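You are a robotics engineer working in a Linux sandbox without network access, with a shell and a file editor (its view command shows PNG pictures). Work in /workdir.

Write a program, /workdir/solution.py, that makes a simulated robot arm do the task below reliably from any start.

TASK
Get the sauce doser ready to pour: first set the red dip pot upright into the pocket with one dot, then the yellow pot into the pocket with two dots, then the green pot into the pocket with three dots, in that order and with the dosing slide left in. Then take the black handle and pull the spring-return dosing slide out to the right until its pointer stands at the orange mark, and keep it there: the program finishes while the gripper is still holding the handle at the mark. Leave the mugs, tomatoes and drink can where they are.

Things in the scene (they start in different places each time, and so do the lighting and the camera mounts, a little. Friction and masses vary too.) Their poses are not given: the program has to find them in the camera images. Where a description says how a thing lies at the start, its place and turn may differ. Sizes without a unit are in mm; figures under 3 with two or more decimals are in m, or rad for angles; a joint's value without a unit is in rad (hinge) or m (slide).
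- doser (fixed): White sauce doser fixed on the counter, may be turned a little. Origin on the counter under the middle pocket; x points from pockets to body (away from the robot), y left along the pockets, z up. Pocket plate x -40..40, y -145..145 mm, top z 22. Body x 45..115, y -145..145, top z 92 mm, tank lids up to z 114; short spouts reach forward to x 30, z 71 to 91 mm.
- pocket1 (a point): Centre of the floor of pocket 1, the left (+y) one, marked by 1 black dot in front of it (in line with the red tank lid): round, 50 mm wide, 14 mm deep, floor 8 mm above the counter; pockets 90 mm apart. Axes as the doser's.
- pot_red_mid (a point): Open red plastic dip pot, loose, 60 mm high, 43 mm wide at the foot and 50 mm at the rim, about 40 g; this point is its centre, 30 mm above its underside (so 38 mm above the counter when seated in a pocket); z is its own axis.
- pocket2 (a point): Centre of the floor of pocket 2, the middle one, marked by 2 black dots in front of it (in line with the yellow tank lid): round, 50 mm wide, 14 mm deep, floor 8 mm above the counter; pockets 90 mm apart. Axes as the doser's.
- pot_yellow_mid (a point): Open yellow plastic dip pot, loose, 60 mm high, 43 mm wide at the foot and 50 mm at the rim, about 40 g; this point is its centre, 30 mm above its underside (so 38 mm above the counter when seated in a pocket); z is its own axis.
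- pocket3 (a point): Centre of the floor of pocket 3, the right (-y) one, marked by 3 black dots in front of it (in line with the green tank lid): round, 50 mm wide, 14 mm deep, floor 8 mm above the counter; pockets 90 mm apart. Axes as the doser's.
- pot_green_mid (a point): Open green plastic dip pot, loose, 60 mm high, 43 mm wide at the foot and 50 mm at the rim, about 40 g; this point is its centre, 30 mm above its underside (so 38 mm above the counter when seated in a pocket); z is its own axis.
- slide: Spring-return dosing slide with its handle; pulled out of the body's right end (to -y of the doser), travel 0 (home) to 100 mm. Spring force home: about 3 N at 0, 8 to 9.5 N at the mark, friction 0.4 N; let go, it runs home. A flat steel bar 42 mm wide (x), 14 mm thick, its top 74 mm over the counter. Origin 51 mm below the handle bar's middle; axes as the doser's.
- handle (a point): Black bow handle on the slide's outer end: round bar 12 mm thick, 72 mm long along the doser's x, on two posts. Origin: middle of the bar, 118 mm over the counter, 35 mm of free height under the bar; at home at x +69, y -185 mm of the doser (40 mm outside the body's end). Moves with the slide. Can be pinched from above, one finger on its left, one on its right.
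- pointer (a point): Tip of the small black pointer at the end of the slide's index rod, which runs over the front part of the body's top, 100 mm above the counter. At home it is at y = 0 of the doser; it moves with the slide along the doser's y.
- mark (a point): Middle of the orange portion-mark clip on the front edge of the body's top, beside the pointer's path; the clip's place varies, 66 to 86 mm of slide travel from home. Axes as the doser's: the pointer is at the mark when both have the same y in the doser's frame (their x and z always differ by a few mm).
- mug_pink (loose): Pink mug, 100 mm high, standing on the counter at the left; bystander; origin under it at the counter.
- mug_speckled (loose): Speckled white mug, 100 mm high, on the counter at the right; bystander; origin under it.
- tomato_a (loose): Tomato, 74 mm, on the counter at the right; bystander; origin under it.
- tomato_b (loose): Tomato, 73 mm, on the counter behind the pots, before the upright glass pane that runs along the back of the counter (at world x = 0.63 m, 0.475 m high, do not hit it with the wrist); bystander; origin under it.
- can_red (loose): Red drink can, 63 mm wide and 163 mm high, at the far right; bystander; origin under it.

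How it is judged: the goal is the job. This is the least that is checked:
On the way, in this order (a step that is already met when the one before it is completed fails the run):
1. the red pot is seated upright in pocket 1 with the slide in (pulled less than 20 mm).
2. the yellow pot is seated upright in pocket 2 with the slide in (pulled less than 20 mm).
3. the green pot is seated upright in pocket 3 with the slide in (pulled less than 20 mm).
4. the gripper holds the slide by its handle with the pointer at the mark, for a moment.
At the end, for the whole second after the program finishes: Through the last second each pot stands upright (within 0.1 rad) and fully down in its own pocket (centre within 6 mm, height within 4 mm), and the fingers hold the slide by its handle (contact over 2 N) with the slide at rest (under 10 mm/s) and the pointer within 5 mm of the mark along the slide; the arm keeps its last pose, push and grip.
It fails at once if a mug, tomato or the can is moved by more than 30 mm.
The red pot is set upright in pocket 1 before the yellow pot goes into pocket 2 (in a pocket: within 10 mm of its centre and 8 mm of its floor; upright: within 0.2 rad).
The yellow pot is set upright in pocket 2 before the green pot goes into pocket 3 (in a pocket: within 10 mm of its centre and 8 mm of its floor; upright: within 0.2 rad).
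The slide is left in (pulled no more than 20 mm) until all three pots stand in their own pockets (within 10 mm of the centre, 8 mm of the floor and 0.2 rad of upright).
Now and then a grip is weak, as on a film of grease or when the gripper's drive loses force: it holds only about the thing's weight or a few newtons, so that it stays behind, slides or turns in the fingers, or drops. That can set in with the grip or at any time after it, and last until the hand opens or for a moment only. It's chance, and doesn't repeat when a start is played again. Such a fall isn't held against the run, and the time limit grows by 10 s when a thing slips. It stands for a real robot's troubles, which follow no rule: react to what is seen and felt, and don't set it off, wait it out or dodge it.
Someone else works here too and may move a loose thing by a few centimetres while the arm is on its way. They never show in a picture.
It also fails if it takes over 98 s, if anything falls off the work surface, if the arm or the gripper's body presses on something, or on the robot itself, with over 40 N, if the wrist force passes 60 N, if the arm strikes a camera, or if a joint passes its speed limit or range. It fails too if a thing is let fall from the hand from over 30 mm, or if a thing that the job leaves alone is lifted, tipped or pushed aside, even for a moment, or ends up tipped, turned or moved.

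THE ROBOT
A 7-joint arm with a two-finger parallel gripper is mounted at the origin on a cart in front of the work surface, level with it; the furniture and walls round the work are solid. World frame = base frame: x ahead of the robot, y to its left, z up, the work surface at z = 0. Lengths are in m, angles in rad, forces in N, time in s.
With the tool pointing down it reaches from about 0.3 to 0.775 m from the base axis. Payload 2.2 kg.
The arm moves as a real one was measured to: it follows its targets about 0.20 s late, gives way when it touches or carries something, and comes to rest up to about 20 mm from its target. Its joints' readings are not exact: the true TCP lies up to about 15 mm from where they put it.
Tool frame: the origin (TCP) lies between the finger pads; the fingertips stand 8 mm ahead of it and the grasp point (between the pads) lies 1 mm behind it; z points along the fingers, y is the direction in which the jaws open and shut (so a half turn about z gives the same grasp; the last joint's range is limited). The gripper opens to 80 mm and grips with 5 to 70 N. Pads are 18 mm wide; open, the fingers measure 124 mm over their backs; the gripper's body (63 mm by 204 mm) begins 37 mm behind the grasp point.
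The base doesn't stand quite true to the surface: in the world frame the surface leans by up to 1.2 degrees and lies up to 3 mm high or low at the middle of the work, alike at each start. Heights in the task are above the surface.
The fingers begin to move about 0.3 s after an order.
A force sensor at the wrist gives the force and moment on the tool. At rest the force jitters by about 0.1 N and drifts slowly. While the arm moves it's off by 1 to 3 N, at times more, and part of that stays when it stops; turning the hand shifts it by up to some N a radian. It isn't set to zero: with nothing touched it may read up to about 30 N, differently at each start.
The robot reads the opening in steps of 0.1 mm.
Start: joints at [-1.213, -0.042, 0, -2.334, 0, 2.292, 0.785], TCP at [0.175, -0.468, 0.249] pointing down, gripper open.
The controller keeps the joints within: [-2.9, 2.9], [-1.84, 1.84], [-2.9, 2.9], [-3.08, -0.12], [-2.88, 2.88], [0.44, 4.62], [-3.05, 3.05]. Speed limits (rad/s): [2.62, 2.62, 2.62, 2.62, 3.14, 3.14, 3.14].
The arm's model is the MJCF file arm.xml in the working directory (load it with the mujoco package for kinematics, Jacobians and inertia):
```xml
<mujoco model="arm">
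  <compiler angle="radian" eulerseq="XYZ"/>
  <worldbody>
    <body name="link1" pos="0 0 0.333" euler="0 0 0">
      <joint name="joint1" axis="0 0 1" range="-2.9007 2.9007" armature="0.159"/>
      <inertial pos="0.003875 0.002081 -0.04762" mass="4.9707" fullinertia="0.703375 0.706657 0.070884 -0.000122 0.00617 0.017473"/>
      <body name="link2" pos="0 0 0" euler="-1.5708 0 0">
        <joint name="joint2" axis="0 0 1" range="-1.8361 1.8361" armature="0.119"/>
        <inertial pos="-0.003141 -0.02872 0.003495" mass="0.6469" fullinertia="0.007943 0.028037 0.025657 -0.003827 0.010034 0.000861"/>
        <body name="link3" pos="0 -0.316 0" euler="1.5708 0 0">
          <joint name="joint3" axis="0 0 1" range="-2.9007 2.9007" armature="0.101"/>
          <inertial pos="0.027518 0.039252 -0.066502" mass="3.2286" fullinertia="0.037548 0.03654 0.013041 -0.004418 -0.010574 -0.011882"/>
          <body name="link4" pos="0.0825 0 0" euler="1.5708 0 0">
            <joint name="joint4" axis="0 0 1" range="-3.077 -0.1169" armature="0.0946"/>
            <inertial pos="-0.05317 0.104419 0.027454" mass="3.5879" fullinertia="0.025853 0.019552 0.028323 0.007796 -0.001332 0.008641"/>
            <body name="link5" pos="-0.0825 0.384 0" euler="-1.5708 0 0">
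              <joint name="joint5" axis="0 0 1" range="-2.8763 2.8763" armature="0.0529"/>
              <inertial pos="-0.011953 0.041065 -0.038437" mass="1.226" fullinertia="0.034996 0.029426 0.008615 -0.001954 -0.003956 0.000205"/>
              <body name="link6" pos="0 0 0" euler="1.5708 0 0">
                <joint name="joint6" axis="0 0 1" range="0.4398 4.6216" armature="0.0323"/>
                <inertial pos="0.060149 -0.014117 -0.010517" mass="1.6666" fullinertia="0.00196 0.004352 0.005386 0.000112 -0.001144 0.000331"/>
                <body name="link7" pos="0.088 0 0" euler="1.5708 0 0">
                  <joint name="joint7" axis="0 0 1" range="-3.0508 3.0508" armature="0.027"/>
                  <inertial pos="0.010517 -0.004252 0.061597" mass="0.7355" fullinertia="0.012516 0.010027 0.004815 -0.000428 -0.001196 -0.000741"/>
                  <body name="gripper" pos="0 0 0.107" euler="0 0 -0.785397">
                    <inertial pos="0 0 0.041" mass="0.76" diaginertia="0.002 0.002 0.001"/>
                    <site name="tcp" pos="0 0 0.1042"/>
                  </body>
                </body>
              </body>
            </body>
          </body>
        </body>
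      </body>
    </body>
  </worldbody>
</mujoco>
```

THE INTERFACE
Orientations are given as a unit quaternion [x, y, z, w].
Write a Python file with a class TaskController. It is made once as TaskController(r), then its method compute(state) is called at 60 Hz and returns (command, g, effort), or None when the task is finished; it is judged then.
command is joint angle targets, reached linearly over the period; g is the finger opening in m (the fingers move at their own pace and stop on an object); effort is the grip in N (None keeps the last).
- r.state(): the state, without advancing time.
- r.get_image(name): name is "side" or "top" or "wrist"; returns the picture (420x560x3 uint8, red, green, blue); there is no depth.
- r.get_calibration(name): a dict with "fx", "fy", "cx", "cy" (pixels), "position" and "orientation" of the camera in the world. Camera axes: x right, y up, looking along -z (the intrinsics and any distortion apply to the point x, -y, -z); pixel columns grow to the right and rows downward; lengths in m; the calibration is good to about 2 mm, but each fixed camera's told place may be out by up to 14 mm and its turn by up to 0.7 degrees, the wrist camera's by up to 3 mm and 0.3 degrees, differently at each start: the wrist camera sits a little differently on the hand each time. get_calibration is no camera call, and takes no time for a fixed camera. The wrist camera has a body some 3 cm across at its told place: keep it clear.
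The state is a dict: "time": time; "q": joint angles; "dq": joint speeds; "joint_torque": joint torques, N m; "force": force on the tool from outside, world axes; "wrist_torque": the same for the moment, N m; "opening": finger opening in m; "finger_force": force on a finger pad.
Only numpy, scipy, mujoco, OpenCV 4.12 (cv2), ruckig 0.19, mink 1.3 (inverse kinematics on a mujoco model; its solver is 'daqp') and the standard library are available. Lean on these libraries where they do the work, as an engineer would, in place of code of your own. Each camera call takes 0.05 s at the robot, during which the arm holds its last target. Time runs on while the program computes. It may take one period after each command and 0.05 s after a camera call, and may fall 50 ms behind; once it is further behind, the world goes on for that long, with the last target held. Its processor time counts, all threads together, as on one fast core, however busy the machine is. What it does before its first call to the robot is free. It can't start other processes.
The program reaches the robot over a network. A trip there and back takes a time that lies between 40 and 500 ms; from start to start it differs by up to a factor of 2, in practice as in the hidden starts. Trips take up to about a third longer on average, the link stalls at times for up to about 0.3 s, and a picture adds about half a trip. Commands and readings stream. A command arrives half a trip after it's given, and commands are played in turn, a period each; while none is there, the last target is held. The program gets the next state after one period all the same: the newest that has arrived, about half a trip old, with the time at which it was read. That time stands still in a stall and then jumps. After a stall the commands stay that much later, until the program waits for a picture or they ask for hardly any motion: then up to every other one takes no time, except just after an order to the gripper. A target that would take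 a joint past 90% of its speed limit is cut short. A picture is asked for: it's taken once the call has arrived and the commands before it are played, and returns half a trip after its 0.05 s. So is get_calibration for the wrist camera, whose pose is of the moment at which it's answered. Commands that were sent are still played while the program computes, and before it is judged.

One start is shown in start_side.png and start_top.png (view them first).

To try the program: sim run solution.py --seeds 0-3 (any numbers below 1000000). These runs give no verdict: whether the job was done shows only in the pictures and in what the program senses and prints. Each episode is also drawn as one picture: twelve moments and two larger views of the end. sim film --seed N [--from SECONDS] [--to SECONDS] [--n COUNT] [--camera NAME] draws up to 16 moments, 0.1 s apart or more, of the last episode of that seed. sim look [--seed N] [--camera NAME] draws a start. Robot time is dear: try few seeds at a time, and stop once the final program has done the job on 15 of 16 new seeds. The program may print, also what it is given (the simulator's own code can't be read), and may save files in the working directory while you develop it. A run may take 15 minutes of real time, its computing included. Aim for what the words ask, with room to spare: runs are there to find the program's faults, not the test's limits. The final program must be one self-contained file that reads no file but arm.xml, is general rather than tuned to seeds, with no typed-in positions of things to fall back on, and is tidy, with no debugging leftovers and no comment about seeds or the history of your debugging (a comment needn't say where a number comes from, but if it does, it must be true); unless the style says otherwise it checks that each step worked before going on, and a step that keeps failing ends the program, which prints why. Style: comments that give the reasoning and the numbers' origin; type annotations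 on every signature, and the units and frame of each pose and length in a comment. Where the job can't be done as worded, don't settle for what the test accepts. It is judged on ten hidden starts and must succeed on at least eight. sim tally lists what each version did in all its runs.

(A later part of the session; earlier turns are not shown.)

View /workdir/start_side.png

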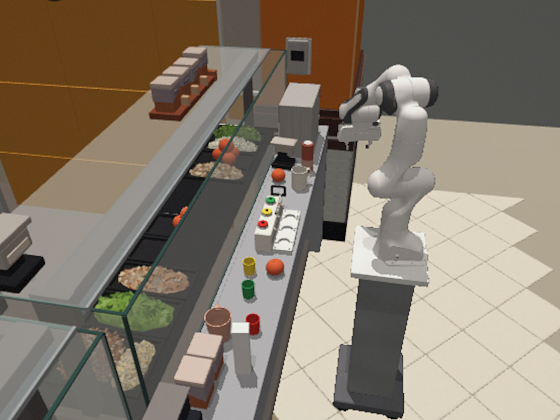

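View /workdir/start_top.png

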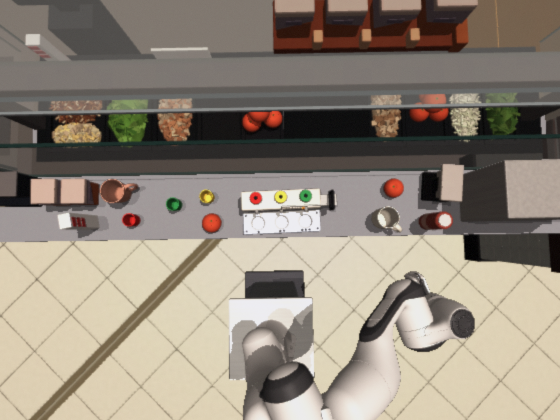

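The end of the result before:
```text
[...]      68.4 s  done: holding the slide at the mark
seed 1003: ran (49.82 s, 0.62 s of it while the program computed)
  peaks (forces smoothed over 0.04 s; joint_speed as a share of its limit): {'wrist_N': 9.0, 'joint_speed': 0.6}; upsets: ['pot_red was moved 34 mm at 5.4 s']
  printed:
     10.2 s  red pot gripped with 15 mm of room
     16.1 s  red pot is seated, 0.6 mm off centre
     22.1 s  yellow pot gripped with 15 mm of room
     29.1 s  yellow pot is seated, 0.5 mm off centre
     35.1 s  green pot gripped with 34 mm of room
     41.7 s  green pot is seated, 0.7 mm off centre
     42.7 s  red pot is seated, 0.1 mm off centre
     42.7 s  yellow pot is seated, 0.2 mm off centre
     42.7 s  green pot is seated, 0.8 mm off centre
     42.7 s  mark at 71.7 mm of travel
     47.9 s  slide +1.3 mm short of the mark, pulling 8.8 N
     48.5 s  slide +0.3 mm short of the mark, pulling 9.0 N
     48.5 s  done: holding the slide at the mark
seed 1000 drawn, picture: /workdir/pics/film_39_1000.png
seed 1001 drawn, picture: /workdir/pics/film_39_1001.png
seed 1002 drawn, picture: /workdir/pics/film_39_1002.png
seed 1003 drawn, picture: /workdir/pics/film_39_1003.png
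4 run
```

View /workdir/pics/film_39_1000.png

View /workdir/pics/film_39_1002.png

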